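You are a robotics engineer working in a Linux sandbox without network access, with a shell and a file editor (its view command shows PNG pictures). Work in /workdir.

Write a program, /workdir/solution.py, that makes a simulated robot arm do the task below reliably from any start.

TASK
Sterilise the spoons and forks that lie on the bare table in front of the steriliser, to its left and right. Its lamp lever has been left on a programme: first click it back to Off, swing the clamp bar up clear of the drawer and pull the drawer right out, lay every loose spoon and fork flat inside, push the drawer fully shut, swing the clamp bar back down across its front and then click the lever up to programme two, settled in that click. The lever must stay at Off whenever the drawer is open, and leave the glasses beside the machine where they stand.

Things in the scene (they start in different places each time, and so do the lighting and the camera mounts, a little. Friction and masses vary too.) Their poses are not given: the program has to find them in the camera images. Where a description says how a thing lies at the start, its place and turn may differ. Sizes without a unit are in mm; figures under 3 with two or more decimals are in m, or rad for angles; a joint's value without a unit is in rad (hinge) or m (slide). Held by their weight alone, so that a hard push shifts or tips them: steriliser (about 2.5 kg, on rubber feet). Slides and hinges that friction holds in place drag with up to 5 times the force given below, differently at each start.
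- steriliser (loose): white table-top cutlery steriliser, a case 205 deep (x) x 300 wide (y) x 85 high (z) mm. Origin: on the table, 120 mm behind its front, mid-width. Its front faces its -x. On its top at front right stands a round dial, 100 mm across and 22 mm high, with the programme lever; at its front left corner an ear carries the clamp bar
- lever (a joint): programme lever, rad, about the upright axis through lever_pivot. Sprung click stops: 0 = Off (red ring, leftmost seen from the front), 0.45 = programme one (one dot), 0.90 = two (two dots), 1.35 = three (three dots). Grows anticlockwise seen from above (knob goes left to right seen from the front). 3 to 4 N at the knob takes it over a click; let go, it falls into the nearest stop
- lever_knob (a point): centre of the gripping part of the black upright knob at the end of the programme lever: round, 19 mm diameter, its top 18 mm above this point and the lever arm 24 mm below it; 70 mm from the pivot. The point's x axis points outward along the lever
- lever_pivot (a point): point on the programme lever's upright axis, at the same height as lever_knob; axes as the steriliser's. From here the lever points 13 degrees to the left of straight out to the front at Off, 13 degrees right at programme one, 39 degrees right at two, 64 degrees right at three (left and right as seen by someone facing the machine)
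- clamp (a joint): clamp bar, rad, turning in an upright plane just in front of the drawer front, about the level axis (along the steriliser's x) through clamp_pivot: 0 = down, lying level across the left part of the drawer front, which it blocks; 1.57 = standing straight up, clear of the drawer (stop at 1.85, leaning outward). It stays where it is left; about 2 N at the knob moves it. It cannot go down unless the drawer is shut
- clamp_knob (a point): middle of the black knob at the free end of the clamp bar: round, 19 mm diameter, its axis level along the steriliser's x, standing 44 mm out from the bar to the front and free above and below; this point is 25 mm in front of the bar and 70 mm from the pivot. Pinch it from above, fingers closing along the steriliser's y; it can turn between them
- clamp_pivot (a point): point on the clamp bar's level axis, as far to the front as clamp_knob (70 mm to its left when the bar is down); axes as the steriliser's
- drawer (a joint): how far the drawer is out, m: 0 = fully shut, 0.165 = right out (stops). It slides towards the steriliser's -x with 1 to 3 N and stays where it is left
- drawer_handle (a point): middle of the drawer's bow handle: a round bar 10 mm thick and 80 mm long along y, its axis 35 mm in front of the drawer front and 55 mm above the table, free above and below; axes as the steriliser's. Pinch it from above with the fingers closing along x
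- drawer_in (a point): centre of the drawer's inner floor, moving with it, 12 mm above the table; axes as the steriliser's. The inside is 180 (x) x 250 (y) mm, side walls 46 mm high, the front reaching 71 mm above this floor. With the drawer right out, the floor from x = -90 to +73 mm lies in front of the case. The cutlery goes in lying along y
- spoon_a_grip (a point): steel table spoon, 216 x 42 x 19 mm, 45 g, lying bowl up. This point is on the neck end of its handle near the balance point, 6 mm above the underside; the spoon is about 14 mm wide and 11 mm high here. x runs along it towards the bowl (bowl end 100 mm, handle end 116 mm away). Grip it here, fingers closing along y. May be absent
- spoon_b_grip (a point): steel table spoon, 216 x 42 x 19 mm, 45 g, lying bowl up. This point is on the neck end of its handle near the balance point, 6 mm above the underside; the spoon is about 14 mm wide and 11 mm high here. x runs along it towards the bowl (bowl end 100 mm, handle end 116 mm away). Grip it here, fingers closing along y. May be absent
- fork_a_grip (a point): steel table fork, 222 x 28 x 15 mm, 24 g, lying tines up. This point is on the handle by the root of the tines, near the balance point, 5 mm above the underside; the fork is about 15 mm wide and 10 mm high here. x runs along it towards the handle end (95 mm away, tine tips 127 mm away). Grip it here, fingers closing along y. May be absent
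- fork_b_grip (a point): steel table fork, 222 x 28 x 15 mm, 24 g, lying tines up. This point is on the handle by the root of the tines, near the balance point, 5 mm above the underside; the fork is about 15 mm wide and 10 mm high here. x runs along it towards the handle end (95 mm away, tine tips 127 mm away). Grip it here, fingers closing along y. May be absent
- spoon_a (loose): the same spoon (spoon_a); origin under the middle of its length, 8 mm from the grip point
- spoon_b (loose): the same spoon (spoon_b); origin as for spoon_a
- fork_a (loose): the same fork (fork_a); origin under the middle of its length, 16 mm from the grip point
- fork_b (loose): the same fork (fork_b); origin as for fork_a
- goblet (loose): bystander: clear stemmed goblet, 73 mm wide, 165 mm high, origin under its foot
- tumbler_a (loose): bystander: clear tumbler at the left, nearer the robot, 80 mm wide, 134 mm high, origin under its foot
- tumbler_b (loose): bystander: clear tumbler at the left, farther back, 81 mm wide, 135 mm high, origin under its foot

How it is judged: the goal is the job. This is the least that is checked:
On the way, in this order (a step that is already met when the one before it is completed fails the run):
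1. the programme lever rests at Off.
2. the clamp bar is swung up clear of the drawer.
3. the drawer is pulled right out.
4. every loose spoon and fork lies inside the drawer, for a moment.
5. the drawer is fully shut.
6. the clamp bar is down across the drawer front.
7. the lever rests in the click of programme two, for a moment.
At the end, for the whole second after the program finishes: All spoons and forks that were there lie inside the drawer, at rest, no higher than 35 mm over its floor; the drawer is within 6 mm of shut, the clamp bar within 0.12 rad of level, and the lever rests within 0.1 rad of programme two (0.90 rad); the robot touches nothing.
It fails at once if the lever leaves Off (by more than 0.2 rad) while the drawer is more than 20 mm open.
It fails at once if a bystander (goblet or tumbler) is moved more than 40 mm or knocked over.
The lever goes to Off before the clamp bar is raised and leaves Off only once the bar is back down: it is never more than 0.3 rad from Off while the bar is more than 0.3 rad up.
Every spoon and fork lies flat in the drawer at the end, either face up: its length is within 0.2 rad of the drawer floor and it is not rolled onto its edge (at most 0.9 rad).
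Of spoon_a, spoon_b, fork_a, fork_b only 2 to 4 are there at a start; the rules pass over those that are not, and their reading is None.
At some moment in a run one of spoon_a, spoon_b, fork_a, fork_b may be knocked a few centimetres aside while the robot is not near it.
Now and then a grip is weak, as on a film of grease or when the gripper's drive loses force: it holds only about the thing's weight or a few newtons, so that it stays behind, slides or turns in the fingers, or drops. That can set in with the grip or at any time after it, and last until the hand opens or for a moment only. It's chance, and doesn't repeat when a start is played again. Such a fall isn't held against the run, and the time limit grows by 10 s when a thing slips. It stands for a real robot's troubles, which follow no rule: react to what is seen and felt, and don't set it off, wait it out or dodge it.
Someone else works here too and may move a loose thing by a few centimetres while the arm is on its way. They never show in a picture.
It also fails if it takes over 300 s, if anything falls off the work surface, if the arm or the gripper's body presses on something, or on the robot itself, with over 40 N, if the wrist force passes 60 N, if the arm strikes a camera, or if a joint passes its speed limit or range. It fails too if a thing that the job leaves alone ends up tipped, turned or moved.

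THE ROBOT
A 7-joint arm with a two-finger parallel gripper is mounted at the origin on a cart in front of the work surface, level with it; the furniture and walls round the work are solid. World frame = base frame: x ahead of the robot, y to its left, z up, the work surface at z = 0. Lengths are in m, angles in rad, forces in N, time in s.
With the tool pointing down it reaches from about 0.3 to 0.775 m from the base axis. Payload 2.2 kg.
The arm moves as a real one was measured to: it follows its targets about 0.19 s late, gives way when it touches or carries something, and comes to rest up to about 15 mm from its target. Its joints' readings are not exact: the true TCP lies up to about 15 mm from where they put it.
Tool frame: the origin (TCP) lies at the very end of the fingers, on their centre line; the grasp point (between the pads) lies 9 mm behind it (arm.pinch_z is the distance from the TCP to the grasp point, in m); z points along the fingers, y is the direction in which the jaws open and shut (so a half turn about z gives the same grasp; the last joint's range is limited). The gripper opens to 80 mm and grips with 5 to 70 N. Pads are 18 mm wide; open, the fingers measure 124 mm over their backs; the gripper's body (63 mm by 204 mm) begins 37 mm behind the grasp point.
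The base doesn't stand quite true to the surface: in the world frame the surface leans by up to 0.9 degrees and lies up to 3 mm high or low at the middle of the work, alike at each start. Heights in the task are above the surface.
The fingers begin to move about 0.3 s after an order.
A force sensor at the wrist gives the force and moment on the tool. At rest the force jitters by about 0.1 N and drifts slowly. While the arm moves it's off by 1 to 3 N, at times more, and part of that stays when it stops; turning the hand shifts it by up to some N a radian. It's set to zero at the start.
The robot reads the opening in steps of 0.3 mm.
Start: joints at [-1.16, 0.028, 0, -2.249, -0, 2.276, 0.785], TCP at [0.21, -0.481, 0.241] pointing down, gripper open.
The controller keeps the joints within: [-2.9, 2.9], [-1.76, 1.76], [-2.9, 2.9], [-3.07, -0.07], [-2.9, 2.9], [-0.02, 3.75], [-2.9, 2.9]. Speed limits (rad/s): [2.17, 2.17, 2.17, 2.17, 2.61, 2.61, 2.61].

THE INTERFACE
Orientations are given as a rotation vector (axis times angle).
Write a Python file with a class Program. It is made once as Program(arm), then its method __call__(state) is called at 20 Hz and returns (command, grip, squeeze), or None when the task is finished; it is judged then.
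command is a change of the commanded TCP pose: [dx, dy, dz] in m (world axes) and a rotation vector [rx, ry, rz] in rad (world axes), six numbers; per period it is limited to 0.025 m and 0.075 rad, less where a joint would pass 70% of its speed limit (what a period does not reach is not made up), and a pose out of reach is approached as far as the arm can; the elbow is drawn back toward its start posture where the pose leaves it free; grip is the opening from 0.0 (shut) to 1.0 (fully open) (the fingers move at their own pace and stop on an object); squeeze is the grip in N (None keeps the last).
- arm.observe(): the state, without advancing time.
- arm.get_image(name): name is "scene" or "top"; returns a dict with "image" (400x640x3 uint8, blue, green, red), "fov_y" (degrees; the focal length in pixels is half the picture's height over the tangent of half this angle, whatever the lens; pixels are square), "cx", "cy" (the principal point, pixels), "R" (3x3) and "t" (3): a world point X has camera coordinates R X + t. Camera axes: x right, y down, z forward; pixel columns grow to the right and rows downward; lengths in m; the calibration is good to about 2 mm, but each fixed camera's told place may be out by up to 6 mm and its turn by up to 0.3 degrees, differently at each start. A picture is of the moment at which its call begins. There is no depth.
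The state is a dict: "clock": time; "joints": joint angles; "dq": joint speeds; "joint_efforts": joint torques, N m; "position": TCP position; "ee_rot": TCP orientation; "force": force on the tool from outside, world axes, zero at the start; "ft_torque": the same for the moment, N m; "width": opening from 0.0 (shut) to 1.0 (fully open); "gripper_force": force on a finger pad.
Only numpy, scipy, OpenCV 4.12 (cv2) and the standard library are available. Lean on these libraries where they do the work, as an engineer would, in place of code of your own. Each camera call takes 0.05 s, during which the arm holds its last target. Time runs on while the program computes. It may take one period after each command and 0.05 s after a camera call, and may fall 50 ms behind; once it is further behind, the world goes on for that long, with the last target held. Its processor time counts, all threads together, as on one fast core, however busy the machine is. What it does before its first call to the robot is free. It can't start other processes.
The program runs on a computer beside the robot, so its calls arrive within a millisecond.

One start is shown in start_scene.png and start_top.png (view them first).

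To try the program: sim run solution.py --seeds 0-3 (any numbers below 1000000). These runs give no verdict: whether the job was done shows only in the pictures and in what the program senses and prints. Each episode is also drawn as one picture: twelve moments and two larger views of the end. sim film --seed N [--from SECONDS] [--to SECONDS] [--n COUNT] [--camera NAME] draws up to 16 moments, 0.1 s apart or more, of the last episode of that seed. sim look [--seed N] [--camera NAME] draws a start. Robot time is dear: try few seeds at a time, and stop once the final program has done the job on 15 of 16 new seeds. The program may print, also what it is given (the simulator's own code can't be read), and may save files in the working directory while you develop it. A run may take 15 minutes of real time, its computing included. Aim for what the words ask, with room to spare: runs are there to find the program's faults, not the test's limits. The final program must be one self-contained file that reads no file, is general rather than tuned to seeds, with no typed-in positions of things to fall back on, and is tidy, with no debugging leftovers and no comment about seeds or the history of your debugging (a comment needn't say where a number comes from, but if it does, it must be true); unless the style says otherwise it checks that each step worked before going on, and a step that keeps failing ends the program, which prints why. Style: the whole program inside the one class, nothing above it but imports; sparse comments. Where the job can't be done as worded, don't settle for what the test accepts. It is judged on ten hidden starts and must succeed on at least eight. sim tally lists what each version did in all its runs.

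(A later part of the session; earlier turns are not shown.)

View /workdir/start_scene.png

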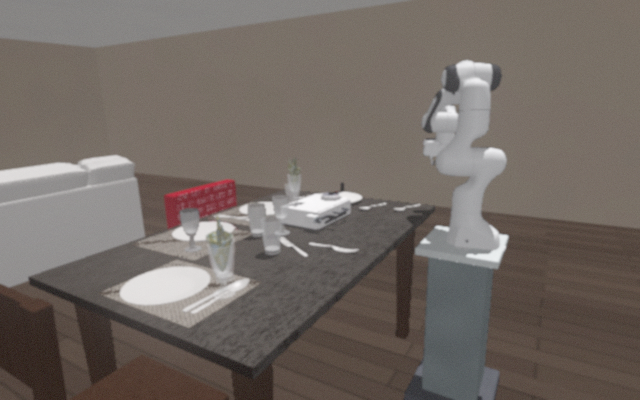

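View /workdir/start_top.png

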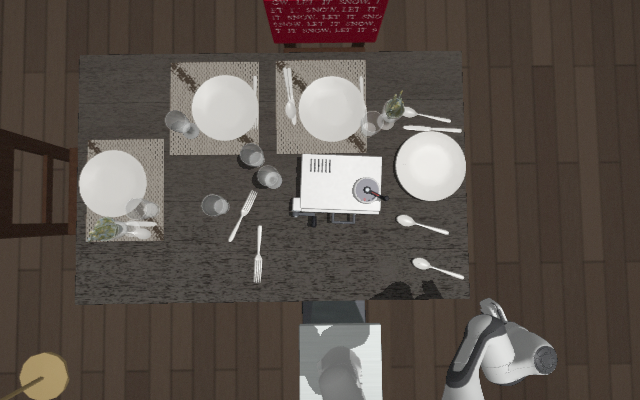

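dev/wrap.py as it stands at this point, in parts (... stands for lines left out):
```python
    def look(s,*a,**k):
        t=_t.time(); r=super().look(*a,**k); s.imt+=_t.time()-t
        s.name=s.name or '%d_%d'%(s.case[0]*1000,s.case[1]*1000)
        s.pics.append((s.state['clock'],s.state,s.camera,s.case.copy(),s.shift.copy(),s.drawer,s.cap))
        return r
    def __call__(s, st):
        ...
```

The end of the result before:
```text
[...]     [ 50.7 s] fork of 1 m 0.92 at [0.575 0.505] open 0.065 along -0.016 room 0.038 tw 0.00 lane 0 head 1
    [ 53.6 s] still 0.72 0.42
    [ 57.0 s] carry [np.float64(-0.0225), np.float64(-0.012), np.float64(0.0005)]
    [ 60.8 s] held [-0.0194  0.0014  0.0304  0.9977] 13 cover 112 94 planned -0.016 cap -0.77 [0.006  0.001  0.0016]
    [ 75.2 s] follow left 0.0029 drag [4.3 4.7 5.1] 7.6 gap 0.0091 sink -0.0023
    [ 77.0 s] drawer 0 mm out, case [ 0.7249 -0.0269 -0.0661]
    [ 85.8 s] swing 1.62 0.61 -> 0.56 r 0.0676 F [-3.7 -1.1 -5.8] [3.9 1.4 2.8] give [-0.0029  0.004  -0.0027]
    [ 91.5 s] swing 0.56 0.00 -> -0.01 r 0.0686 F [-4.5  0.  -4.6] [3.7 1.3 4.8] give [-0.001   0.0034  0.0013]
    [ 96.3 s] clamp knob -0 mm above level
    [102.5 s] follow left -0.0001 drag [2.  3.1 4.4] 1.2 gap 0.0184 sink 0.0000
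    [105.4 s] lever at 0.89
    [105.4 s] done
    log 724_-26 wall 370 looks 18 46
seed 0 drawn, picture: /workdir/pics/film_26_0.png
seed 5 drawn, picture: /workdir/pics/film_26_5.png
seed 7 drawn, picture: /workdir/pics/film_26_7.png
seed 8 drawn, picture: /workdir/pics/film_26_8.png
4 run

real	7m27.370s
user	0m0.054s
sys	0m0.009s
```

```bash
cd /workdir; python3 dev/fin.py 639_-6 664_102 674_61 724_-26; python3 dev/sheet.py 724_-26 36 70 .002 /tmp/c.png;python3 dev/sheet.py 674_61 37 67 .0026 /tmp/d.png; python3 dev/tr.py 724_-26 56.8 61 3
```

View /tmp/a.png

View /tmp/c.png

View /tmp/d.png

```text
56.81 [-180.9  520.3    9.5] [-184.3  521.9    9.3] F [   0.1    0.9    0.4] M [  -0.9   -1.3    0.2] w 9.8 0
56.96 [-181.0  520.5    9.5] [-184.3  521.9    9.3] F [  -0.1    1.0    0.9] M [  -1.1   -0.9    0.2] w 6.8 40
57.11 [-181.0  520.5    9.5] [-184.3  521.9   13.6] F [  -0.5    0.9    1.3] M [  -1.4   -0.7    0.2] w 6.8 40
57.26 [-181.0  520.7    9.8] [-184.3  521.9   24.3] F [  -0.2    1.2   -0.5] M [  -0.3   -0.9    0.2] w 6.8 39
57.41 [-180.4  522.1   13.8] [-184.3  521.9   42.5] F [   0.1    0.9   -0.9] M [  -0.4   -0.7    0.2] w 6.8 39
57.56 [-178.3  524.6   26.1] [-184.3  521.9   65.8] F [   0.1    0.8   -1.3] M [  -0.5   -0.6    0.2] w 6.8 39
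57.71 [-175.8  527.3   46.2] [-184.3  521.9   92.7] F [   0.2    1.6   -0.1] M [  -0.5   -0.8    0.2] w 6.8 39
57.86 [-174.9  528.1   72.2] [-184.3  521.9  119.7] F [   0.7    0.9   -0.5] M [  -0.6   -0.6    0.3] w 6.8 39
58.01 [-174.7  528.1  101.2] [-184.3  521.9  146.7] F [   0.1    1.2   -0.1] M [  -0.6   -0.6    0.2] w 6.8 39
58.16 [-175.2  527.6  129.8] [-184.7  520.4  171.9] F [  -0.3    1.6   -0.2] M [  -0.6   -0.5    0.2] w 6.8 39
58.31 [-175.9  526.4  156.5] [-187.5  509.8  186.6] F [  -0.2    0.8   -0.8] M [  -0.4   -0.5    0.2] w 6.8 39
58.46 [-175.8  522.4  177.6] [-192.7  489.9  190.0] F [   0.3    2.4    1.0] M [   0.5   -1.1    0.4] w 6.8 39
58.61 [-178.7  508.6  186.6] [-196.8  474.2  190.0] F [  -0.4    1.5    0.2] M [  -0.7   -0.7   -0.1] w 6.8 39
58.76 [-182.3  492.0  188.0] [-202.8  451.1  190.0] F [   0.5    1.8    0.3] M [  -0.1   -0.7    0.3] w 6.8 39
58.91 [-185.9  472.1  185.6] [-208.9  428.0  190.0] F [  -0.2    1.5    0.2] M [  -0.3   -0.8    0.2] w 6.8 39
59.06 [-190.6  448.9  184.4] [-214.9  404.9  190.0] F [   0.6    1.6   -1.5] M [  -0.3   -0.8    0.2] w 6.8 39
59.21 [-196.2  424.6  184.9] [-220.9  381.8  190.0] F [   0.6    1.7   -1.0] M [  -0.4   -0.5    0.2] w 6.8 39
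59.36 [-202.4  400.0  185.6] [-227.0  358.7  190.0] F [   1.0    0.9    0.3] M [  -0.3   -0.5    0.2] w 6.8 39
59.51 [-208.8  375.6  185.9] [-233.0  335.6  190.0] F [   0.2    1.9    0.1] M [  -0.3   -0.4    0.1] w 6.8 39
59.66 [-215.2  351.3  185.9] [-239.0  312.6  189.9] F [   0.9    2.9    0.5] M [  -0.2   -0.3    0.1] w 6.8 39
59.81 [-221.5  327.3  185.9] [-243.3  296.4  181.0] F [   0.6    2.0    0.2] M [  -0.3   -0.3    0.1] w 6.8 39
59.96 [-228.0  305.9  183.5] [-244.9  290.1  159.2] F [   1.4    0.6    0.9] M [  -0.8   -0.3   -0.2] w 6.8 39
60.11 [-234.7  293.3  172.0] [-244.9  290.1  130.9] F [   2.9    1.7    0.6] M [  -0.3   -0.6   -0.2] w 6.8 39
60.26 [-241.3  288.2  150.9] [-244.9  290.1  114.1] F [   1.5    1.4    0.4] M [  -0.5    0.2    0.0] w 6.8 39
60.41 [-244.6  286.9  127.6] [-244.9  290.1  110.0] F [   1.6    1.5   -1.1] M [  -0.2    0.2    0.1] w 6.8 39
60.56 [-245.3  286.5  112.6] [-244.9  290.1  110.0] F [   1.6    1.9   -0.7] M [  -0.0   -0.1    0.0] w 6.8 39
60.71 [-245.6  286.3  109.1] [-244.9  290.1  110.0] F [   1.5    1.2   -0.2] M [  -0.1   -0.1    0.1] w 6.8 39
60.91 [-245.1  290.8  108.7] [-244.7  281.5  110.0] F [   1.3    1.3   -0.3] M [  -0.1   -0.1    0.1] w 6.8 39
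```

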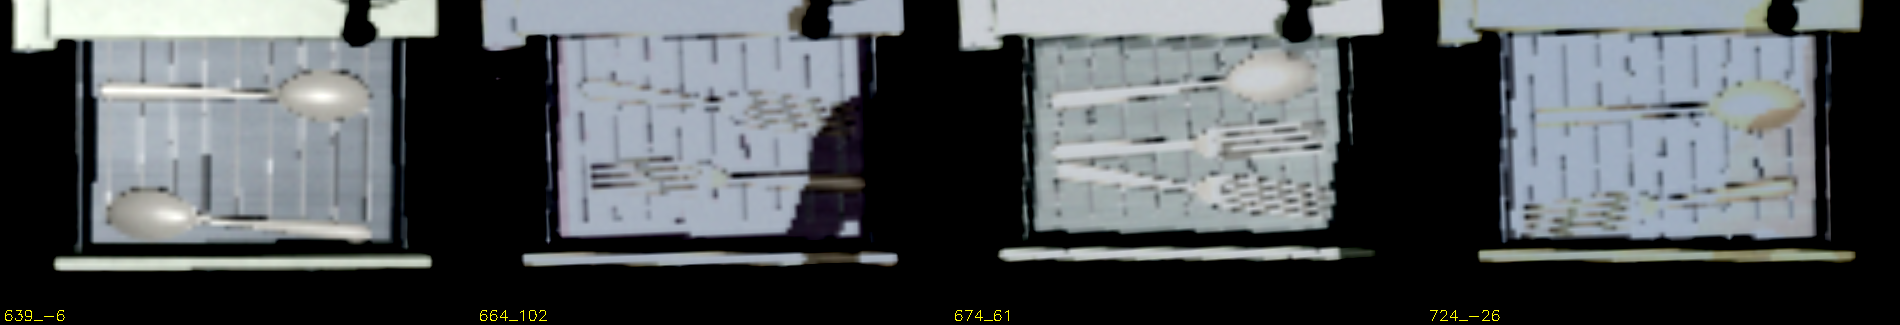

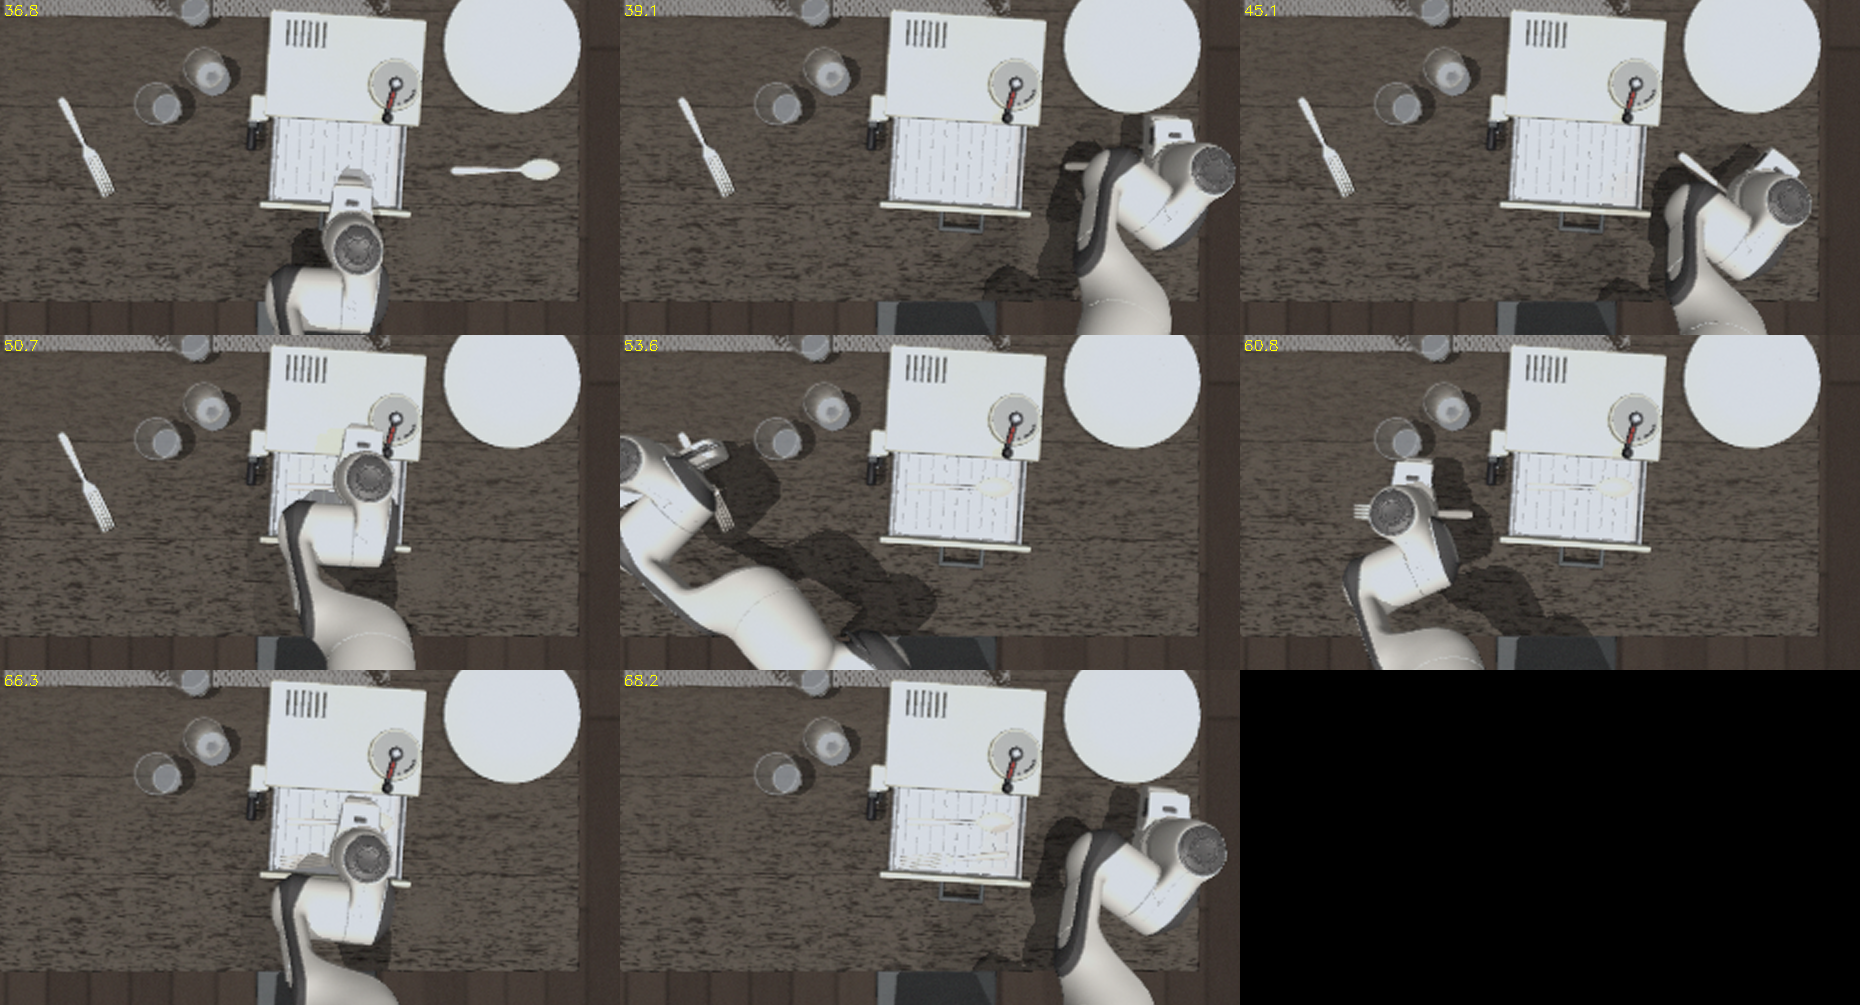

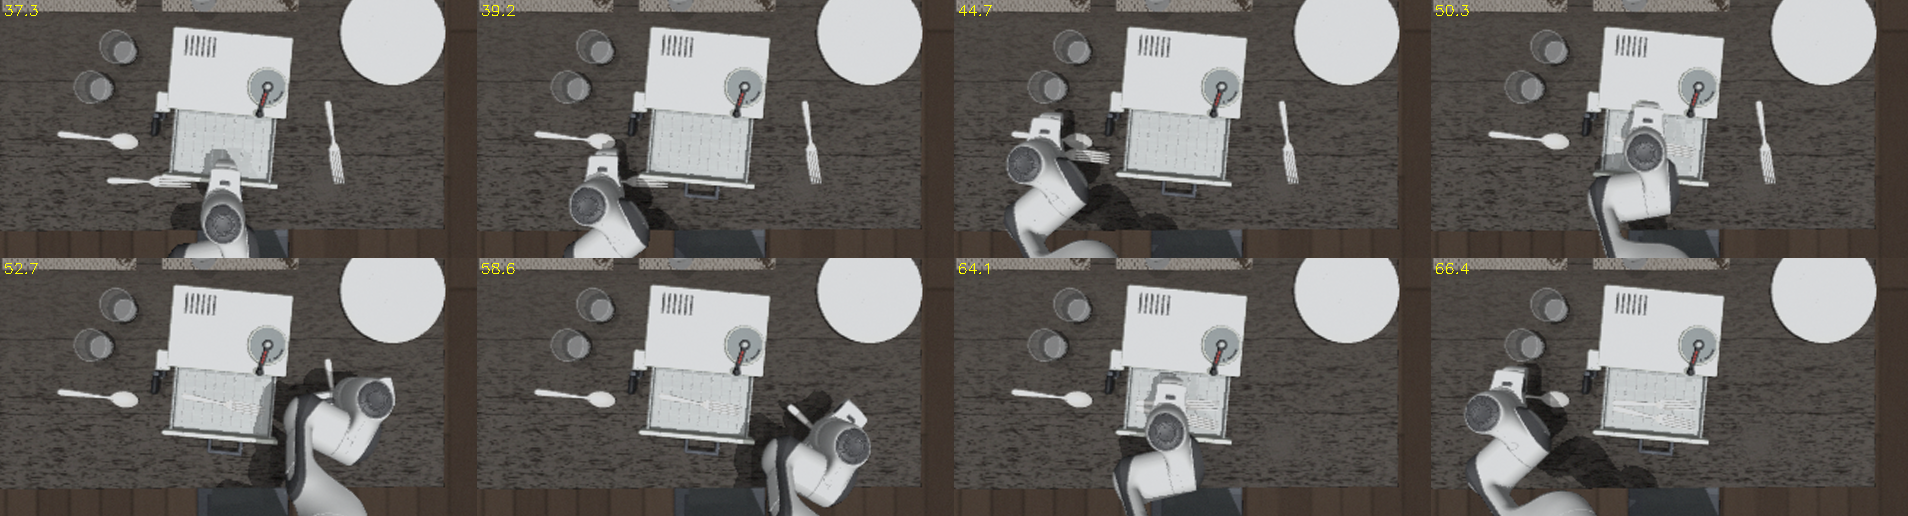

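```bash
cd /workdir; cp solution.py dev/v5.py; python3 - <<'E'
import re
s=open('solution.py').read()
def cut(s,a,b,new):
    i=s.index(a); j=s.index(b,i); return s[:i]+new+s[j:]
def rep(s,a,b):
    assert a in s,a
    return s.replace(a,b)
s=cut(s,"    def set_clamp","    def swing",'''    def set_clamp(self, angle, goal):
        for _ in range(4):
            if goal > 0 or angle > self.CLAMP_LOW:
                angle = yield from self.turn_clamp(angle, goal)
            if goal == 0 and angle <= self.CLAMP_LOW and (yield from self.press_clamp()):
                return
            yield from self.rise(0.15)
            yield from self.hover(self.handle_view(), np.pi / 2)
            angle = self.clamp_angle()
            self.say(f"clamp bar at {angle:.2f} rad")
            if goal > 0 and angle > 1.48:
                return
            if angle <= self.CLAMP_LOW:
                yield from self.hover(self.over(self.clamp_point(0.0), 0.15), 0.0)
                if goal > 0 and (yield from self.press_clamp()):
                    angle = 0.0
        raise self.Failure("the clamp bar does not go where it should")

    def turn_clamp(self, angle, goal):
        """Pushing a stiff bar would slide the whole machine, so the hand turns with it, stroke by stroke."""
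        self.opening = 0.054
        lean, end = self.plan_stroke(angle, goal)
        yield from self.hover(self.over(self.clamp_point(angle), 0.15 if angle < 0.5 else 0.165), 0.0, lean)
        for strokes_left in (3, 2, 1, 0):
            held = yield from self.pinch(self.clamp_point(angle), 0.019, 60)
            if held:
                angle, held = yield from self.swing(angle, end)
            if not held or abs(end - goal) < 0.08 or not strokes_left:
                yield from self.let_go(0.04)
                return angle
            yield from self.let_go(0.054)
            lean, end = self.plan_stroke(angle, goal)
            yield from self.glide([(self.on_case(self.clamp_point(angle)), self.yaw, lean, 0.1)])

''')
s=rep(s,'''        """Turn the gripped bar, giving way to any net force. Returns its angle and whether it is still held."""''','''        """Turn the gripped bar, giving way to any net force. Returns its angle and whether it kept up."""''')
s=rep(s,"        fs = []\n","").replace("            fs.append(self.force() - self.rest)\n","")
s=cut(s,'        self.say(f"swing',"    def press_clamp",'''        reached = np.arctan2(z, -y)
        return reached, abs(self.gap() - grip) <= 0.004 and abs(reached - end) < 0.15

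''')
s=rep(s,'''        yield from self.glide([(self.over(self.aimed(), top + 0.015), self.yaw, self.lean, 0.1),
                               (self.over(spot, top + 0.028), self.yaw, 0.0, 0.1)])''','''        yield from self.rise(top + 0.02)
        yield from self.glide([(self.over(spot, top + 0.036), self.yaw, 0.0, 0.1)])''').replace("spot, 0.03, 0.025, guard=11","spot, 0.035, 0.025, guard=13")
s=rep(s,'f"clamp knob {height * 1000:.0f} mm above level"','f"clamp knob felt {round(height * 1000)} mm above level"')
s=rep(s,"    CLAMP_UP = 1.62\n","    CLAMP_UP = 1.62\n    CLAMP_LOW = 0.4  # below this the top camera cannot tell the bar's angle well\n")
s=rep(s,"clamp if clamp > 0.4 else 0.0","clamp if clamp > self.CLAMP_LOW else 0.0")
s=rep(s,'''    def set_drawer(self, goal):''','''    def handle_view(self):
        return self.over(self.HANDLE - (self.drawer, 0, 0), 0.14)

    def set_drawer(self, goal):''').replace("self.hover(self.over(self.HANDLE - (self.drawer, 0, 0), 0.14), np.pi / 2)","self.hover(self.handle_view(), np.pi / 2)")
s=rep(s,'f"drawer {self.drawer * 1000:.0f} mm out, case {self.case.round(4)}"','f"drawer {round(self.drawer * 1000)} mm out"')
s=rep(s,'f"lever at {angle:.2f}"','f"lever at {angle:.2f} rad"')
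s=cut(s,"    def load(self","    def pick(self",'''    def load(self, count):
        lanes, free = list(enumerate(np.linspace(*self.LANES, max(count, 2)))), []
        smooth = True
        for _ in range(count + 8):
            pieces = self.find_cutlery() if smooth else []
            if not pieces:
                yield from self.hover(self.handle_view(), np.pi / 2)
                astride = self.find_astride()
                if astride:
                    yield from self.draw_in(*astride)
                    smooth = False
                    continue
                pieces = self.find_cutlery()
            self.drawer_shift = self.shift.copy()
            if not pieces and self.loaded >= count:
                return
            if not pieces:
                pieces = yield from self.search()
            self.find_glasses(pieces)
            free = free or list(lanes)
            plan = self.plan_pick(pieces, free)
            smooth = (yield from self.pick(plan)) and (yield from self.place(plan))
            if smooth:
                free.remove(plan["lane"])
                yield from self.pause(0.2)
                self.look()
        raise self.Failure("cannot get all the cutlery into the drawer")

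    def search(self):
        """Step aside to see what the arm was hiding."""
        for y in (-0.31, 0.31):
            yield from self.hover((-0.25, y, self.SAFE_Z), 0.0)
            pieces = self.find_cutlery()
            if pieces:
                return pieces
        raise self.Failure("a piece is neither on the table nor known to be in the drawer")

''')
s=rep(s,"        self.regripping = False\n","        self.regripping = False\n        self.loaded = 0\n")
s=rep(s,"heading = np.clip(self.yaw, -1.6, 2.0) if yaw is None else self.case[2] + yaw","heading = self.case[2] + yaw")
s=rep(s,'''        yield from self.descend(self.on_case((lane, y, self.RELEASE_Z)), 0.047, 0.05)
''','''        free_way = yield from self.descend(self.on_case((lane, y, self.RELEASE_Z)), 0.047, 0.05)
        held = self.gap() > 0.003
        self.say(f"{plan['piece']['kind']} {'let go' if held else 'lost'} with the fingertips {round(self.tcp()[2] * 1000)} mm above the table")
''').replace('''        yield from self.rise(0.125)
        return True''','''        yield from self.rise(0.125)
        return free_way and held''')
s=rep(s,'''f"a piece lies across the drawer's wall {x} {side} {overhang}"''','''f"a piece sticks out {round(overhang * 1000)} mm over the drawer's wall"''')
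s=rep(s,"self.WALL + 0.008, 0.28,","self.WALL + 0.008, 0.34,")
s=rep(s,'''        gate, gate_turn = self.on_case((self.LANES[0], side * 0.29, self.CARRY_Z)), -0.65 * (side < 0)
''','''        gate, gate_turn = self.on_case((self.LANES[0], side * 0.29, self.CARRY_Z)), -0.65 * (side < 0)
        if self.glass_gap(self.posed((*gate, self.case[2] + np.pi / 2, 0.0), self.hand(0.0))).min() < 0.02:
            gate[2] += 0.03
''')
s=rep(s,"for z, early in ((self.CARRY_Z, True), (self.CARRY_Z, False), (self.SAFE_Z, True)):","for z, early in ((gate[2], True), (gate[2], False), (self.SAFE_Z, True)):")
s=rep(s,'''        side = np.sign(self.in_case(plan["gate"])[1])
        yield from self.glide([(self.on_case((x, across, self.CARRY_Z)), yaw, 0.0, 0.3)
                               for x, across in ((self.LANES[0], side * 0.22), (self.LANES[0], y), (lane, y))])''','''        stops = (self.in_case(plan["gate"]) * (1, 0.75, 1), (self.LANES[0], y, self.CARRY_Z), (lane, y, self.CARRY_Z))
        yield from self.glide([(self.on_case(stop), yaw, 0.0, 0.3) for stop in stops])''')
s=rep(s,"            cost += 3 * max(0.016 - room, 0) + 6 * max(0.006 - room, 0)\n","            reach = np.hypot(*spot)\n            cost += 3 * max(0.016 - room, 0) + 6 * max(0.006 - room, 0) + 2 * max(reach - 0.765, 0.3 - reach, 0)\n")
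s=rep(s,"along=along, room=room)","along=along)").replace("(reach > 0.8)","(reach > 0.83)")
s=rep(s,'''        self.seen_at = self.state["clock"]
''','''        self.seen_at = self.state["clock"]
        self.resync()
''')
s=rep(s,'''    def aimed(self):''','''    def resync(self):
        """If the arm rests far from its target, part of an order was dropped: count from where it is."""
        if np.abs(self.state["dq"]).max() < 0.08 and np.linalg.norm(self.state["position"] - self.target) > 0.022:
            self.target = np.array(self.state["position"], float)
            self.turn = Rotation.from_rotvec(self.state["ee_rot"])

    def aimed(self):''')
s=rep(s,'''guard=4)):
            self.say(f"pinch blocked {(self.in_case(self.tcp()) - self.in_case(point)).round(4)} f {(self.force() - self.rest).round(1)}")
            if self.tcp()[2] > point[2] + 0.004:
                return False
''','''guard=4)) and self.tcp()[2] > point[2] + 0.004:
            self.say("the fingers met something on the way down")
            return False
''')
s=re.sub(r'\n *self\.say\(f"(pinch gap|follow left|touch|gap|carry|held|still|place) .*','',s)
s=rep(s,'''            self.tried.append(piece) if hasattr(self, "tried") else None\n''',"").replace("        self.cap = fit.fun\n","")
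s=rep(s,'self.say(f"steriliser at {self.case.round(3)}, lever at {lever:.2f}, {len(pieces)} pieces")','self.say(f"lever at {lever:.2f} rad, {len(pieces)} pieces on the table")')
s=rep(s,'        self.say("done")','        self.say(f"done; the steriliser has moved {round(np.linalg.norm(self.case[:2] - start) * 1000)} mm")').replace("        self.look()\n        pieces = self.find_cutlery()\n        self.find_glasses","        self.look()\n        start, pieces = self.case[:2], self.find_cutlery()\n        self.find_glasses")
open('solution.py','w').write(s)
E
sed -i 's/,s.drawer,s.cap))/,s.drawer,0))/' dev/wrap.py; cat solution.py
```

```text
import itertools

import cv2
import numpy as np
from scipy.fft import irfft2, rfft2
from scipy.ndimage import map_coordinates, uniform_filter1d
from scipy.optimize import least_squares, minimize
from scipy.spatial.transform import Rotation


class Program:
    """Loads and starts the steriliser.

    Plans are made in the world as the top camera sees it, heights above the table.
    `shift` turns such a point into the arm's own readings: its x and y come from
    watching the round cap on the wrist, its z from touch.
    """

    DT = 0.05
    JAW = 0.08
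    CELL = 0.004
    PINCH = 0.011  # the hand leans about a point this far behind its fingertips
    SAFE_Z = 0.19
    CARRY_Z = 0.11
    RELEASE_Z = 0.042  # the gripper's body is longer than the drawer's opening and stops it here
    CAP, CAP_RADIUS = (0.0905, 0.073, 0.0035, 1), 0.034

    # The arm: links (a, d, twist in quarter turns), speed limits, and balls (link, centre, radius) that cover it.
    LINKS = ((0, 0.333, 0), (0, 0, -1), (0, 0.316, 1), (0.0825, 0, 1), (-0.0825, 0.384, -1), (0, 0, 1), (0.088, 0, 1))
    SPEEDS = np.array([2.17] * 4 + [2.61] * 3)
    BALLS = ([(3, (0, 0, z), 0.075) for z in (-0.05, 0, 0.05)]
             + [(3, (-0.08, 0.08, 0), 0.07), (4, (0, 0, -0.22), 0.065), (4, (0, 0.04, -0.16), 0.06),
                (4, (0, 0.08, -0.1), 0.045), (4, (0, 0.085, -0.05), 0.05), (4, (0, 0.08, 0), 0.058),
                (4, (0, 0, 0), 0.06), (5, (0.05, 0, 0), 0.06), (6, (0.042, 0.042, 0.075), 0.045)]
             + [(6, (0, 0, z), 0.052) for z in (-0.05, 0, 0.05, 0.1)]
             + [(6, (y, y, 0.14), 0.036) for y in (-0.057, -0.028, 0.028, 0.053)])

    # The steriliser, in its own frame.
    TOP = 0.085
    LEVER_PIVOT = np.array([-0.045, -0.095, 0.138])
    LEVER_OFF = np.radians(180 - 13)
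    PROGRAMME_TWO = 0.9
    CLAMP_PIVOT = np.array([-0.171, 0.165, 0.055])
    CLAMP_UP = 1.62
    CLAMP_LOW = 0.4  # below this the top camera cannot tell the bar's angle well
    CRANK = 0.07
    HANDLE = np.array([-0.1665, -0.015, 0.055])
    FRONT = -0.132
    STROKE = 0.165
    WALL, WALL_TOP = 0.125, 0.058
    LANES = (-0.245, -0.163)

    # Outline (mm from the middle towards the head, mm wide) and grip point (m from the middle).
    CUTLERY = {
        "spoon": dict(at=(-108, -102, -92, -50, 0, 28, 35, 45, 58, 72, 88, 100, 108),
                      wide=(4, 15, 18, 15, 8, 7, 13, 29, 38, 42, 34, 22, 4), grip=0.008),
        "fork": dict(at=(-111, -106, -98, -50, -5, 2, 18, 80, 111),
                     wide=(5, 15, 17, 13, 7, 10, 28, 27, 22), grip=-0.016),
    }

    class Failure(Exception):
        pass

    def __init__(self, arm):
        self.arm = arm
        self.steps = None
        self.shift = np.zeros(3)
        self.trim = np.zeros(3)
        self.opening, self.squeeze = self.JAW, 20.0
        self.case = None
        self.drawer = 0.0
        self.glasses = []
        self.plates = None
        self.doubted = None
        self.regripping = False
        self.loaded = 0
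        cv2.setNumThreads(1)
        self.table = self.mesh(0.12 + self.CELL * np.arange(200), -0.72 + self.CELL * np.arange(384), 0.008)
        self.angles = np.linspace(-np.pi, np.pi, 90, endpoint=False)
        self.filters = self.handle_filters()
        self.templates = {kind: self.template(kind) for kind in self.CUTLERY}

    def __call__(self, state):
        self.state = state
        if self.steps is None:
            self.target = np.array(state["position"], float)
            self.turn = Rotation.from_rotvec(state["ee_rot"])
            self.yaw, self.lean = self.turn.as_euler("xyz")[2], 0.0
            self.steps = self.job()
        try:
            return next(self.steps)
        except StopIteration:
            return None
        except self.Failure as why:
            self.say(f"giving up: {why}")
            return None

    def say(self, text):
        print(f"[{self.state['clock']:5.1f} s] {text}")

    # ------------------------------------------------------------------ the job

    def job(self):
        self.look()
        start, pieces = self.case[:2], self.find_cutlery()
        self.find_glasses(pieces)
        lever, clamp = self.lever_angle(), self.clamp_angle()
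        self.say(f"lever at {lever:.2f} rad, {len(pieces)} pieces on the table")
        yield from self.feel_height()
        yield from self.set_lever(lever, 0.0, self.over(self.clamp_point(0.0), 0.15), self.plan_stroke(0.0, self.CLAMP_UP)[0])
        yield from self.set_clamp(clamp if clamp > self.CLAMP_LOW else 0.0, self.CLAMP_UP)
        yield from self.set_drawer(self.STROKE)
        yield from self.load(sum(piece["match"] > 0.8 for piece in pieces))
        yield from self.set_drawer(0.0)
        yield from self.set_clamp(self.clamp_angle(), 0.0)
        yield from self.set_lever(0.0, self.PROGRAMME_TWO, (-0.2, 0.02, self.SAFE_Z))
        self.say(f"done; the steriliser has moved {round(np.linalg.norm(self.case[:2] - start) * 1000)} mm")

    @staticmethod
    def over(point, z):
        return np.array([point[0], point[1], z])

    def feel_height(self):
        self.opening = 0.0
        spot = (-0.085, 0.01)
        for _ in range(3):
            yield from self.hover((*spot, 0.135), 0.0)
            if not (yield from self.descend(self.on_case((*spot, self.TOP - 0.025)), 0.045, 0.025)):
                if abs(self.tcp()[2] - self.TOP) < 0.022:
                    self.shift[2] += self.tcp()[2] - self.TOP
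                    return
            yield from self.rise(0.135)
        raise self.Failure("cannot feel the top of the steriliser")

    def lever_point(self, angle):
        return self.LEVER_PIVOT + (*(self.CRANK * self.unit(self.LEVER_OFF + angle)), -0.010)

    def set_lever(self, angle, goal, viewpoint, lean=0.0):
        for _ in range(4):
            self.opening = 0.045
            facing = self.LEVER_OFF - np.pi
            yield from self.hover(self.over(self.lever_point(angle), 0.178), facing + angle)
            if (yield from self.pinch(self.lever_point(angle), 0.019, 12)):
                way = np.sign(goal - angle) / self.CRANK
                yield from self.follow(lambda s: self.lever_point(angle + way * s), abs(goal - angle) * self.CRANK, 0.05, twist=way)
            yield from self.let_go(0.04)
            yield from self.rise(0.17)
            yield from self.hover(viewpoint, 0.0, lean)
            angle = self.lever_angle()
            self.say(f"lever at {angle:.2f} rad")
            if abs(angle - goal) < 0.15:
                return
        raise self.Failure("the lever does not reach its click")

    def clamp_point(self, angle):
        return self.CLAMP_PIVOT + (0, -self.CRANK * np.cos(angle), self.CRANK * np.sin(angle) - self.PINCH)

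    def set_clamp(self, angle, goal):
        for _ in range(4):
            if goal > 0 or angle > self.CLAMP_LOW:
                angle = yield from self.turn_clamp(angle, goal)
            if goal == 0 and angle <= self.CLAMP_LOW and (yield from self.press_clamp()):
                return
            yield from self.rise(0.15)
            yield from self.hover(self.handle_view(), np.pi / 2)
            angle = self.clamp_angle()
            self.say(f"clamp bar at {angle:.2f} rad")
            if goal > 0 and angle > 1.48:
                return
            if angle <= self.CLAMP_LOW:
                yield from self.hover(self.over(self.clamp_point(0.0), 0.15), 0.0)
                if goal > 0 and (yield from self.press_clamp()):
                    angle = 0.0
        raise self.Failure("the clamp bar does not go where it should")

    def turn_clamp(self, angle, goal):
        """Pushing a stiff bar would slide the whole machine, so the hand turns with it, stroke by stroke."""
        self.opening = 0.054
        lean, end = self.plan_stroke(angle, goal)
        yield from self.hover(self.over(self.clamp_point(angle), 0.15 if angle < 0.5 else 0.165), 0.0, lean)
        for strokes_left in (3, 2, 1, 0):
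            held = yield from self.pinch(self.clamp_point(angle), 0.019, 60)
            if held:
                angle, held = yield from self.swing(angle, end)
            if not held or abs(end - goal) < 0.08 or not strokes_left:
                yield from self.let_go(0.04)
                return angle
            yield from self.let_go(0.054)
            lean, end = self.plan_stroke(angle, goal)
            yield from self.glide([(self.on_case(self.clamp_point(angle)), self.yaw, lean, 0.1)])

    def swing(self, start, end):
        """Turn the gripped bar, giving way to any net force. Returns its angle and whether it kept up."""
        offset, give = self.tcp() - self.on_case(self.clamp_point(start)), np.zeros(3)
        lean, grip = self.lean, self.gap()
        ticks = np.arange(-3, abs(end - start) / 0.42 / self.DT + 9)
        angles = start + np.sign(end - start) * np.clip(ticks * self.DT * 0.42, 0, abs(end - start) + 0.04)
        for angle in uniform_filter1d(angles, 7, mode="nearest"):
            give = np.clip(give + 0.003 * self.DT * (self.force() - self.rest), -0.012, 0.012)
            yield self.aim(self.on_case(self.clamp_point(angle)) + offset + give, lean=lean + angle - start)
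            if abs(self.gap() - grip) > 0.004:
                break
        _, y, z = self.in_case(self.tcp() - offset) + (0, 0, self.PINCH) - self.CLAMP_PIVOT
        reached = np.arctan2(z, -y)
        return reached, abs(self.gap() - grip) <= 0.004 and abs(reached - end) < 0.15

    def press_clamp(self):
        """Press the knob home with shut fingers, and feel how high it stands."""
        top = self.CLAMP_PIVOT[2] + 0.0095
        spot = self.on_case(self.over(self.clamp_point(0.0), top - 0.012))
        yield from self.rise(top + 0.02)
        yield from self.glide([(self.over(spot, top + 0.036), self.yaw, 0.0, 0.1)])
        yield from self.close(20)
        touched = not (yield from self.descend(spot, 0.035, 0.025, guard=13))
        height = self.tcp()[2] - top
        self.say(f"clamp knob felt {round(height * 1000)} mm above level")
        yield from self.rise(0.11)
        return touched and height < 0.005

    def handle_view(self):
        return self.over(self.HANDLE - (self.drawer, 0, 0), 0.14)

    def set_drawer(self, goal):
        nudge = 0.0
        for _ in range(5):
            self.opening = 0.022
            yield from self.hover(self.handle_view(), np.pi / 2)
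            handle = self.HANDLE + (nudge - self.drawer, 0, -0.006)
            if (yield from self.pinch(handle, 0.010, 30)):
                way = np.sign(self.drawer - goal)
                yield from self.follow(lambda s: handle + (way * s, 0, 0), abs(goal - self.drawer) + 0.003, 0.09, drawer=True)
            else:
                # One finger has to find the narrow slot behind the handle: it met the front, or else the bar.
                nudge += -0.003 if (self.force() - self.rest)[:2] @ self.unit(self.case[2]) < -1 else 0.003
            yield from self.let_go(0.018)
            yield from self.rise(0.14)
            yield from self.pause(0.3)
            self.look()
            self.drawer = self.drawer_opening()
            self.say(f"drawer {round(self.drawer * 1000)} mm out")
            if abs(self.drawer - goal) < (0.005 if goal else 0.0035):
                return
        raise self.Failure("the drawer does not go where it should")

    def load(self, count):
        lanes, free = list(enumerate(np.linspace(*self.LANES, max(count, 2)))), []
        smooth = True
        for _ in range(count + 8):
            pieces = self.find_cutlery() if smooth else []
            if not pieces:
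                yield from self.hover(self.handle_view(), np.pi / 2)
                astride = self.find_astride()
                if astride:
                    yield from self.draw_in(*astride)
                    smooth = False
                    continue
                pieces = self.find_cutlery()
            self.drawer_shift = self.shift.copy()
            if not pieces and self.loaded >= count:
                return
            if not pieces:
                pieces = yield from self.search()
            self.find_glasses(pieces)
            free = free or list(lanes)
            plan = self.plan_pick(pieces, free)
            smooth = (yield from self.pick(plan)) and (yield from self.place(plan))
            if smooth:
                free.remove(plan["lane"])
                yield from self.pause(0.2)
                self.look()
        raise self.Failure("cannot get all the cutlery into the drawer")

    def search(self):
        """Step aside to see what the arm was hiding."""
        for y in (-0.31, 0.31):
            yield from self.hover((-0.25, y, self.SAFE_Z), 0.0)
            pieces = self.find_cutlery()
            if pieces:
                return pieces
        raise self.Failure("a piece is neither on the table nor known to be in the drawer")

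    def pick(self, plan):
        self.opening = plan["opening"]
        spot = plan["spot"]
        yield from self.travel(np.r_[spot, 0.13], plan["yaw"])
        yield from self.pause(0.3)
        self.look()
        if not self.still_there(plan["piece"]):
            self.say("the piece has moved")
            return False
        touched = not (yield from self.descend(np.r_[spot, -0.025], 0.048, 0.025))
        yield from self.relax()
        yield from self.close(40)
        if touched and 0.003 < self.gap() < 0.032:
            return True
        self.say("missed the piece")
        yield from self.let_go(plan["opening"])
        yield from self.rise(0.1)
        return False

    def place(self, plan):
        """Check how the piece sits in the hand over the dark table, then lower it into its lane."""
        lane, path = plan["lane"][1], self.plan_carry(plan)
        yield from self.run(path)
        yield from self.pause(0.35)
        self.look()
        if self.gap() < 0.003:
            self.say("the piece has slipped out")
            return False
        along, skew, level = self.find_held(plan)
        y = plan["head"] * along
        self.regripping = not level or abs(along - plan["along"]) > (0.035 if self.regripping else 0.015)
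        if self.regripping:
            self.say("the piece does not sit in the fingers as it should")
            yield from self.put_back(path)
            return False
        while lane > self.LANES[0] and self.drop_room(lane, y) < 0.002:
            lane -= 0.005
        self.shift, yaw = self.drawer_shift.copy(), self.case[2] + plan["drop"] * np.pi / 2 - skew
        stops = (self.in_case(plan["gate"]) * (1, 0.75, 1), (self.LANES[0], y, self.CARRY_Z), (lane, y, self.CARRY_Z))
        yield from self.glide([(self.on_case(stop), yaw, 0.0, 0.3) for stop in stops])
        yield from self.pause(0.2)
        self.loaded += 1
        if self.gap() < 0.003:
            self.say("the piece has slipped out by the drawer")
            return False
        free_way = yield from self.descend(self.on_case((lane, y, self.RELEASE_Z)), 0.047, 0.05)
< truncated lines 328-762 >
...self.sample(points, self.hidden if mask is None else mask) < 0.2

    def find_case(self):
        """Fit the back and side edges of the white top, which the arm seldom hides."""
        if self.case is not None and self.fit_case(self.case):
            return
        res = 0.004
        grid = self.mesh(np.arange(0.25, 1.1, res), np.arange(-0.5, 0.55, res), self.TOP)
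        view = self.sample(grid)
        patch = self.mesh(np.arange(-50, 51) * res, np.arange(-50, 51) * res, 0.0)
        found = []
        for yaw in np.arange(-0.5, 0.51, 0.04):
            x, y, _ = np.moveaxis(self.relative((0, 0, yaw), patch), -1, 0)
            depth = np.maximum(x - 0.085, abs(y) - 0.15)
            inner, outer = ((x > -0.08) & (abs(depth - d) < 0.008) for d in (-0.008, 0.008))
            template = (inner / inner.sum() - outer / outer.sum()).astype(np.float32)
            _, score, _, (j, i) = cv2.minMaxLoc(cv2.matchTemplate(view, template, cv2.TM_CCORR))
            found.append((score, *grid[i + 50, j + 50, :2], yaw))
        if not self.fit_case(np.array(max(found)[1:])) and self.case is None:
            raise self.Failure("cannot see the steriliser")

    def fit_case(self, pose):
        back = [(0.0843, y, 1, 0) for y in np.linspace(-0.14, 0.14, 40)]
        sides = [(x, 0.1493 * s, 0, s) for s in (1, -1) for x in np.linspace(-0.07, 0.075, 24)]
        edge, normal = np.hsplit(np.array(back + sides), 2)
        steps = np.linspace(-0.014, 0.014, 57)
        rays = edge[:, None] + normal[:, None] * steps[:, None]
        rays = np.concatenate([rays, np.full_like(rays[..., :1], self.TOP)], -1)
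        slope = np.c_[normal, edge[:, 0] * normal[:, 1] - edge[:, 1] * normal[:, 0]]
        for _ in range(3):
            values = self.sample(self.placed(pose, rays))
            inside, outside = values[:, :8].mean(1), values[:, -12:-4].mean(1)
            good = (inside > 1.3 * outside + 10) & self.visible(self.placed(pose, rays[:, 28]))
            if good.sum() < 25:
                return False
            share = (values - outside[:, None])[good] / (inside - outside)[good, None]
            offset = steps[0] + (np.clip(share, 0, 1).sum(1) - 0.5) * 0.0005
            fit = least_squares(lambda d: slope[good] @ d - offset, np.zeros(3), loss="cauchy", f_scale=0.001)
            pose = np.r_[self.placed(pose, fit.x[:2]), pose[2] + fit.x[2]]
        facing = normal[good][abs(fit.fun) < 0.003]
        if facing[:, 0].sum() < 20 or abs(facing[:, 1]).sum() < 14:
            return False
        self.case = pose
        return True

    def find_wrist(self):
        """Compare the dark cap above the hand with where the joints put it."""
        frame = self.frames()[5]
        centre = (frame @ self.CAP)[:3] - (0, 0, self.shift[2])
        ring = self.unit(np.linspace(0, 2 * np.pi, 48, endpoint=False)).T @ frame[:3, [0, 2]].T

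        def misfit(shift):
            middle = centre - np.concatenate([shift, 0 * shift[..., :1]], -1)[..., None, :]
            outer, inner = (self.sample(middle + ring * (self.CAP_RADIUS + d)) for d in (0.002, -0.002))
            return -np.tanh((outer - inner) / 50).mean(-1)

        span = np.arange(-0.03, 0.0301, 0.002)
        tries = self.mesh(span, span, 0.0)[..., :2].reshape(-1, 2)
        first = tries[misfit(tries).argmin()]
        fit = minimize(misfit, first, method="Nelder-Mead",
                       options=dict(xatol=1e-4, initial_simplex=first + [(0, 0), (0.001, 0), (0, 0.001)]))
        if fit.fun < -0.35:
            self.shift[:2] = fit.x

    def lever_angle(self):
        angles = np.arange(-0.25, 1.6, 0.01)
        arm = np.array([(r, w) for r in np.linspace(0.016, 0.056, 12) for w in (-0.004, 0, 0.004)])
        green = self.colour[..., 1]
        rays = np.array([self.placed((*self.LEVER_PIVOT[:2], self.LEVER_OFF + a), arm) for a in angles])
        rays = np.concatenate([rays, np.full_like(rays[..., :1], 0.116)], -1)
        return angles[self.sample(self.on_case(rays), green).mean(1).argmin()]

    def clamp_angle(self):
        """The black knob is bluer than the brown table, in light and in shadow alike."""
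        blue = (self.colour[..., 0] - self.colour[..., 2]) / (self.grey + 10) * (self.grey < 130)
        angles = np.arange(-0.1, 1.9, 0.02)
        knobs = np.array([self.clamp_point(a) + (0.003, 0, self.PINCH) for a in angles])
        core, flank = (self.mesh(np.linspace(-0.014, 0.014, 8), ys, 0.0).reshape(-1, 3)
                       for ys in (np.linspace(-0.008, 0.008, 5), (-0.015, -0.012, 0.012, 0.015)))
        core, flank = (self.sample(self.on_case(knobs[:, None] + part), blue).mean(1) for part in (core, flank))
        return angles[(core - flank).argmax()]

    def drawer_opening(self):
        """Where the white top of the drawer's front gives way to the table."""
        openings = np.arange(-0.006, 0.18, 0.001)
        edge = self.on_case(self.mesh(self.FRONT + 0.0007 - openings, np.linspace(-0.135, 0.135, 37), 0.083))
        inward = np.r_[self.unit(self.case[2]), 0]
        inside, outside = (np.mean([self.sample(edge + inward * way * d) for d in (0.001, 0.003, 0.005)], 0) for way in (1, -1))
        seen = self.visible(edge) & self.visible(edge - inward * 0.006)
        score = (np.log((inside + 10) / (outside + 10)) * seen).sum(1) / np.maximum(seen.sum(1), 6)
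        return openings[score.argmax()]

    def find_glasses(self, pieces):
        """Glasses show as grey discs, their thick bottoms. One that is out of sight is remembered."""
        grid, view, wood = self.table, self.sample(self.table), self.wood
        view[~self.visible(grid)] = 0
        solid = cv2.erode(view, cv2.getStructuringElement(cv2.MORPH_ELLIPSE, (11, 11)))
        wide = cv2.morphologyEx(view, cv2.MORPH_OPEN, np.ones((23, 23), np.uint8))
        mask = (solid > 1.3 * wood) & (wide < 1.5 * wood) & (self.in_case(grid)[..., 1] > 0.18) & (grid[..., 0] > 0.3)
        centres = cv2.connectedComponentsWithStats(mask.astype(np.uint8))[3][1:]
        spots = [grid[0, 0, :2] + self.CELL * centre[::-1] for centre in centres]
        spots = [spot for spot in spots if not any(self.covers(piece, spot, 0.015) for piece in pieces)]
        self.glasses = spots + [old for old in self.glasses if all(np.linalg.norm(old - new) > 0.05 for new in spots)]

    def find_plates(self):
        """The table's own brightness, the wide white shapes on it, and a map of the distance to them."""
        grid = self.table
        self.wood = np.median(self.sample(grid[(abs(grid[..., 0] - 0.45) < 0.2) & (abs(grid[..., 1]) < 0.5)]))
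        white = ((self.grey > 1.8 * self.wood) & (self.hidden == 0)).astype(np.float32)
        white = cv2.morphologyEx(white, cv2.MORPH_OPEN, cv2.getStructuringElement(cv2.MORPH_ELLIPSE, (41, 41)))
        labels = cv2.connectedComponents(white.astype(np.uint8))[1]
        u, v, _ = self.project(self.on_case((0, 0, self.TOP)))
        white[labels == labels[round(v), round(u)]] = 0
        self.plate_mask = cv2.dilate(white, np.ones((3, 3), np.uint8))
        white = (self.sample(grid + (0, 0, 0.015), white) > 0.5).astype(np.uint8)
        inside, outside = (cv2.distanceTransform(part, cv2.DIST_L2, 5) for part in (white, 1 - white))
        self.plates = (outside - inside) * self.CELL

    def find_astride(self):
        """A bright shape sticking out over a side wall of the drawer: (x, side, overhang), or None."""
        xs = np.arange(self.FRONT - self.drawer + 0.024, self.FRONT - 0.008, 0.002)
        ys = np.arange(self.WALL + 0.008, 0.34, 0.002)
        for side in (1, -1):
            points = self.on_case(self.mesh(xs, side * ys, self.WALL_TOP + 0.003))
            light = (self.sample(points) > 1.4 * self.wood) & self.visible(points)
            labels, stats = cv2.connectedComponentsWithStats(light.astype(np.uint8))[1:3]
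            for label, (left, _, length, _, area) in enumerate(stats[1:], 1):
                if left == 0 and length >= 2 and area >= 6:
                    return xs[labels[:, 0] == label].mean(), side, ys[length - 1] - self.WALL
        return None

    def find_clutter(self, piece):
        """A mask of the bright things on the table other than this piece."""
        own = np.zeros_like(self.grey)
        shape = self.CUTLERY[piece["kind"]]
        for k in range(len(shape["at"]) - 1):
            corners = [(shape["at"][i] * 0.00104, side * (shape["wide"][i] / 2000 + 0.004), 0.008) for i in (k, k + 1) for side in (1, -1)]
            self.paint(own, self.placed((*piece["centre"], piece["angle"]), corners))
        return cv2.dilate((self.bright > 0.4) * (1 - own), np.ones((3, 3), np.uint8))

    def find_held(self, plan):
        """How far from its middle the held piece is gripped, how it is skewed, and whether it is about level."""
        covered, tcp = np.maximum(self.covered, plan["clutter"]), self.tcp()
        strip = self.mesh(np.arange(-0.19, 0.191, 0.003), np.arange(-0.036, 0.037, 0.003), tcp[2] + 0.01).reshape(-1, 3)
        points = self.placed((*tcp[:2], self.yaw + np.pi * (plan["head"] != plan["drop"])), strip)
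        seen = self.visible(points, covered)
        x, y, bright = strip[seen, 0], strip[seen, 1], np.minimum(1.5 * self.sample(points[seen], self.bright), 1)

        def model(along, aside, skew, scale):
            return self.outline(plan["piece"]["kind"], x / scale + along, y - aside - skew * x, 0.005)

        def misfit(p):
            prior = 300 * abs(p[0] - plan["along"]) + 60 * abs(p[2]) + 150 * abs(p[3] - 1)
            return np.sum((model(*p) - bright) ** 2) + prior

        starts = itertools.product(plan["along"] + np.arange(-0.07, 0.071, 0.007), (-0.005, 0, 0.005), (0,), (0.5, 0.7, 0.85, 1))
        start = np.array(min(starts, key=misfit))
        simplex = start + np.r_[np.zeros((1, 4)), np.diag([0.004, 0.002, 0.03, 0.03])]
        fit = minimize(misfit, start, method="Nelder-Mead", options=dict(xatol=1e-3, fatol=0.1, initial_simplex=simplex))
        cover = model(*fit.x)
        found = cover.sum() < 15 or np.sum(cover * bright) > 0.5 * cover.sum()
        return fit.x[0], fit.x[2], found and fit.x[3] > 0.85

    def covers(self, piece, points, margin):
        offset = self.relative((*piece["centre"], piece["angle"]), points)
        return (abs(offset[..., 0]) < 0.11 + margin) & (abs(offset[..., 1]) < margin)

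    def outline(self, kind, along, aside, soft):
        """How much of a piece covers points given in its own frame, 0 to 1."""
        shape = self.CUTLERY[kind]
        half = np.interp(along * 1000, shape["at"], shape["wide"]) / 2000
        depth = np.minimum(half - abs(aside), shape["at"][-1] / 1000 - abs(along))
        return np.clip(0.5 + depth / soft, 0, 1)

    def handle_filters(self):
        """Spectra of a bright stick, dark on both sides of its handle half, at every angle."""
        offsets = [np.fft.fftfreq(n, 1 / n) * self.CELL for n in self.table.shape[:2]]
        filters = []
        for angle in self.angles:
            along, aside, _ = np.moveaxis(self.relative((0, 0, angle), self.mesh(*offsets, 0.0)), -1, 0)
            core = (abs(aside) < 0.005) & (abs(along) < 0.11)
            flank = (abs(abs(aside) - 0.02) < 0.005) & (abs(along + 0.055) < 0.05)
            filters.append(rfft2((core / core.sum() - 0.7 * flank / flank.sum()).astype(np.float32)).conj())
        return np.array(filters)

    def find_cutlery(self):
        """Match spoon and fork outlines to the narrow bright shapes within reach."""
        grid = self.table
        scores = irfft2(rfft2(np.minimum(1.5 * self.sample(grid, self.bright), 1)) * self.filters)
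        score = scores.max(0)
        reach = np.hypot(grid[..., 0], grid[..., 1])
        score[(reach < 0.25) | (reach > 0.83) | (grid[..., 0] < 0.2)] = 0
        pieces = []
        for _ in range(12):
            i, j = np.unravel_index(score.argmax(), score.shape)
            if score[i, j] < 0.45:
                break
            pose = np.r_[grid[i, j, :2], self.angles[scores[:, i, j].argmax()]]
            score[self.covers(dict(centre=pose[:2], angle=pose[2]), grid, 0.022)] = 0
            spine = self.placed(pose, np.outer(np.linspace(-0.1, 0.1, 11), (1, 0)))
            if any(self.covers(other, spine, 0.012).mean() > 0.4 for other in pieces):
                continue
            piece = self.fit_piece(pose)
            if piece["match"] > 0.7 or (piece["match"] > 0.45 and piece["fill"] > 0.72):
                pieces.append(piece)
        return pieces

    def agreement(self, kind, pose):
        """How well the uncovered part of an outline matches the picture, and how large that part is."""
        near, model = self.templates[kind]
        points = self.placed(pose, near)
        seen = self.visible(points, self.covered)
        share = np.mean(seen[model > 0.5])
        if share < 0.08:
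            return 0.0, share
        values, model = self.sample(points[seen], self.bright), model[seen]
        return np.mean(values * (model - model.mean())) / (values.std() + 0.01) / (model.std() + 0.01), share

    def still_there(self, piece):
        """False if what the arm leaves in view of the piece is out of place, unless a second look found it there."""
        match, share = self.agreement(piece["kind"], (*piece["centre"], piece["angle"]))
        confirmed = self.doubted is not None and np.linalg.norm(self.doubted - piece["centre"]) < 0.005
        self.doubted = piece["centre"]
        return confirmed or share < 0.08 or match > 0.55

    def template(self, kind):
        points = self.mesh(np.arange(-0.12, 0.121, 0.004), np.arange(-0.03, 0.031, 0.003), 0.008).reshape(-1, 3)
        near = points[self.outline(kind, points[:, 0], points[:, 1], 0.022) > 0]
        model = self.outline(kind, near[:, 0], near[:, 1], 0.005)
        return near, (model - model.mean()) / model.std()

    def fit_piece(self, pose):
        bright = self.bright + 0.3 * self.covered

        def misfit(p, kind):
            near, model = self.templates[kind]
            seen = self.sample(self.placed(p, near), bright)
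            return -np.mean(seen * model) / (seen.std() + 0.01)

        starts = [pose + (*(d * self.unit(pose[2])), flip) for d in np.arange(-0.024, 0.025, 0.008) for flip in (0, np.pi)]
        fits = []
        for kind in self.CUTLERY:
            start = min(starts, key=lambda p: misfit(p, kind))
            simplex = start + np.r_[np.zeros((1, 3)), np.diag([0.003, 0.003, 0.03])]
            fit = minimize(misfit, start, (kind,), "Nelder-Mead", options=dict(xatol=2e-3, fatol=1e-3, initial_simplex=simplex))
            match, share = self.agreement(kind, fit.x)
            angle = (fit.x[2] + np.pi) % (2 * np.pi) - np.pi
            near, model = self.templates[kind]
            fill = self.sample(self.placed(fit.x, near[model > 1]), self.bright).mean()
            fits.append(dict(kind=kind, centre=fit.x[:2], angle=angle, match=match * (share > 0.6), fill=fill))
        return max(fits, key=lambda piece: piece["match"])
```

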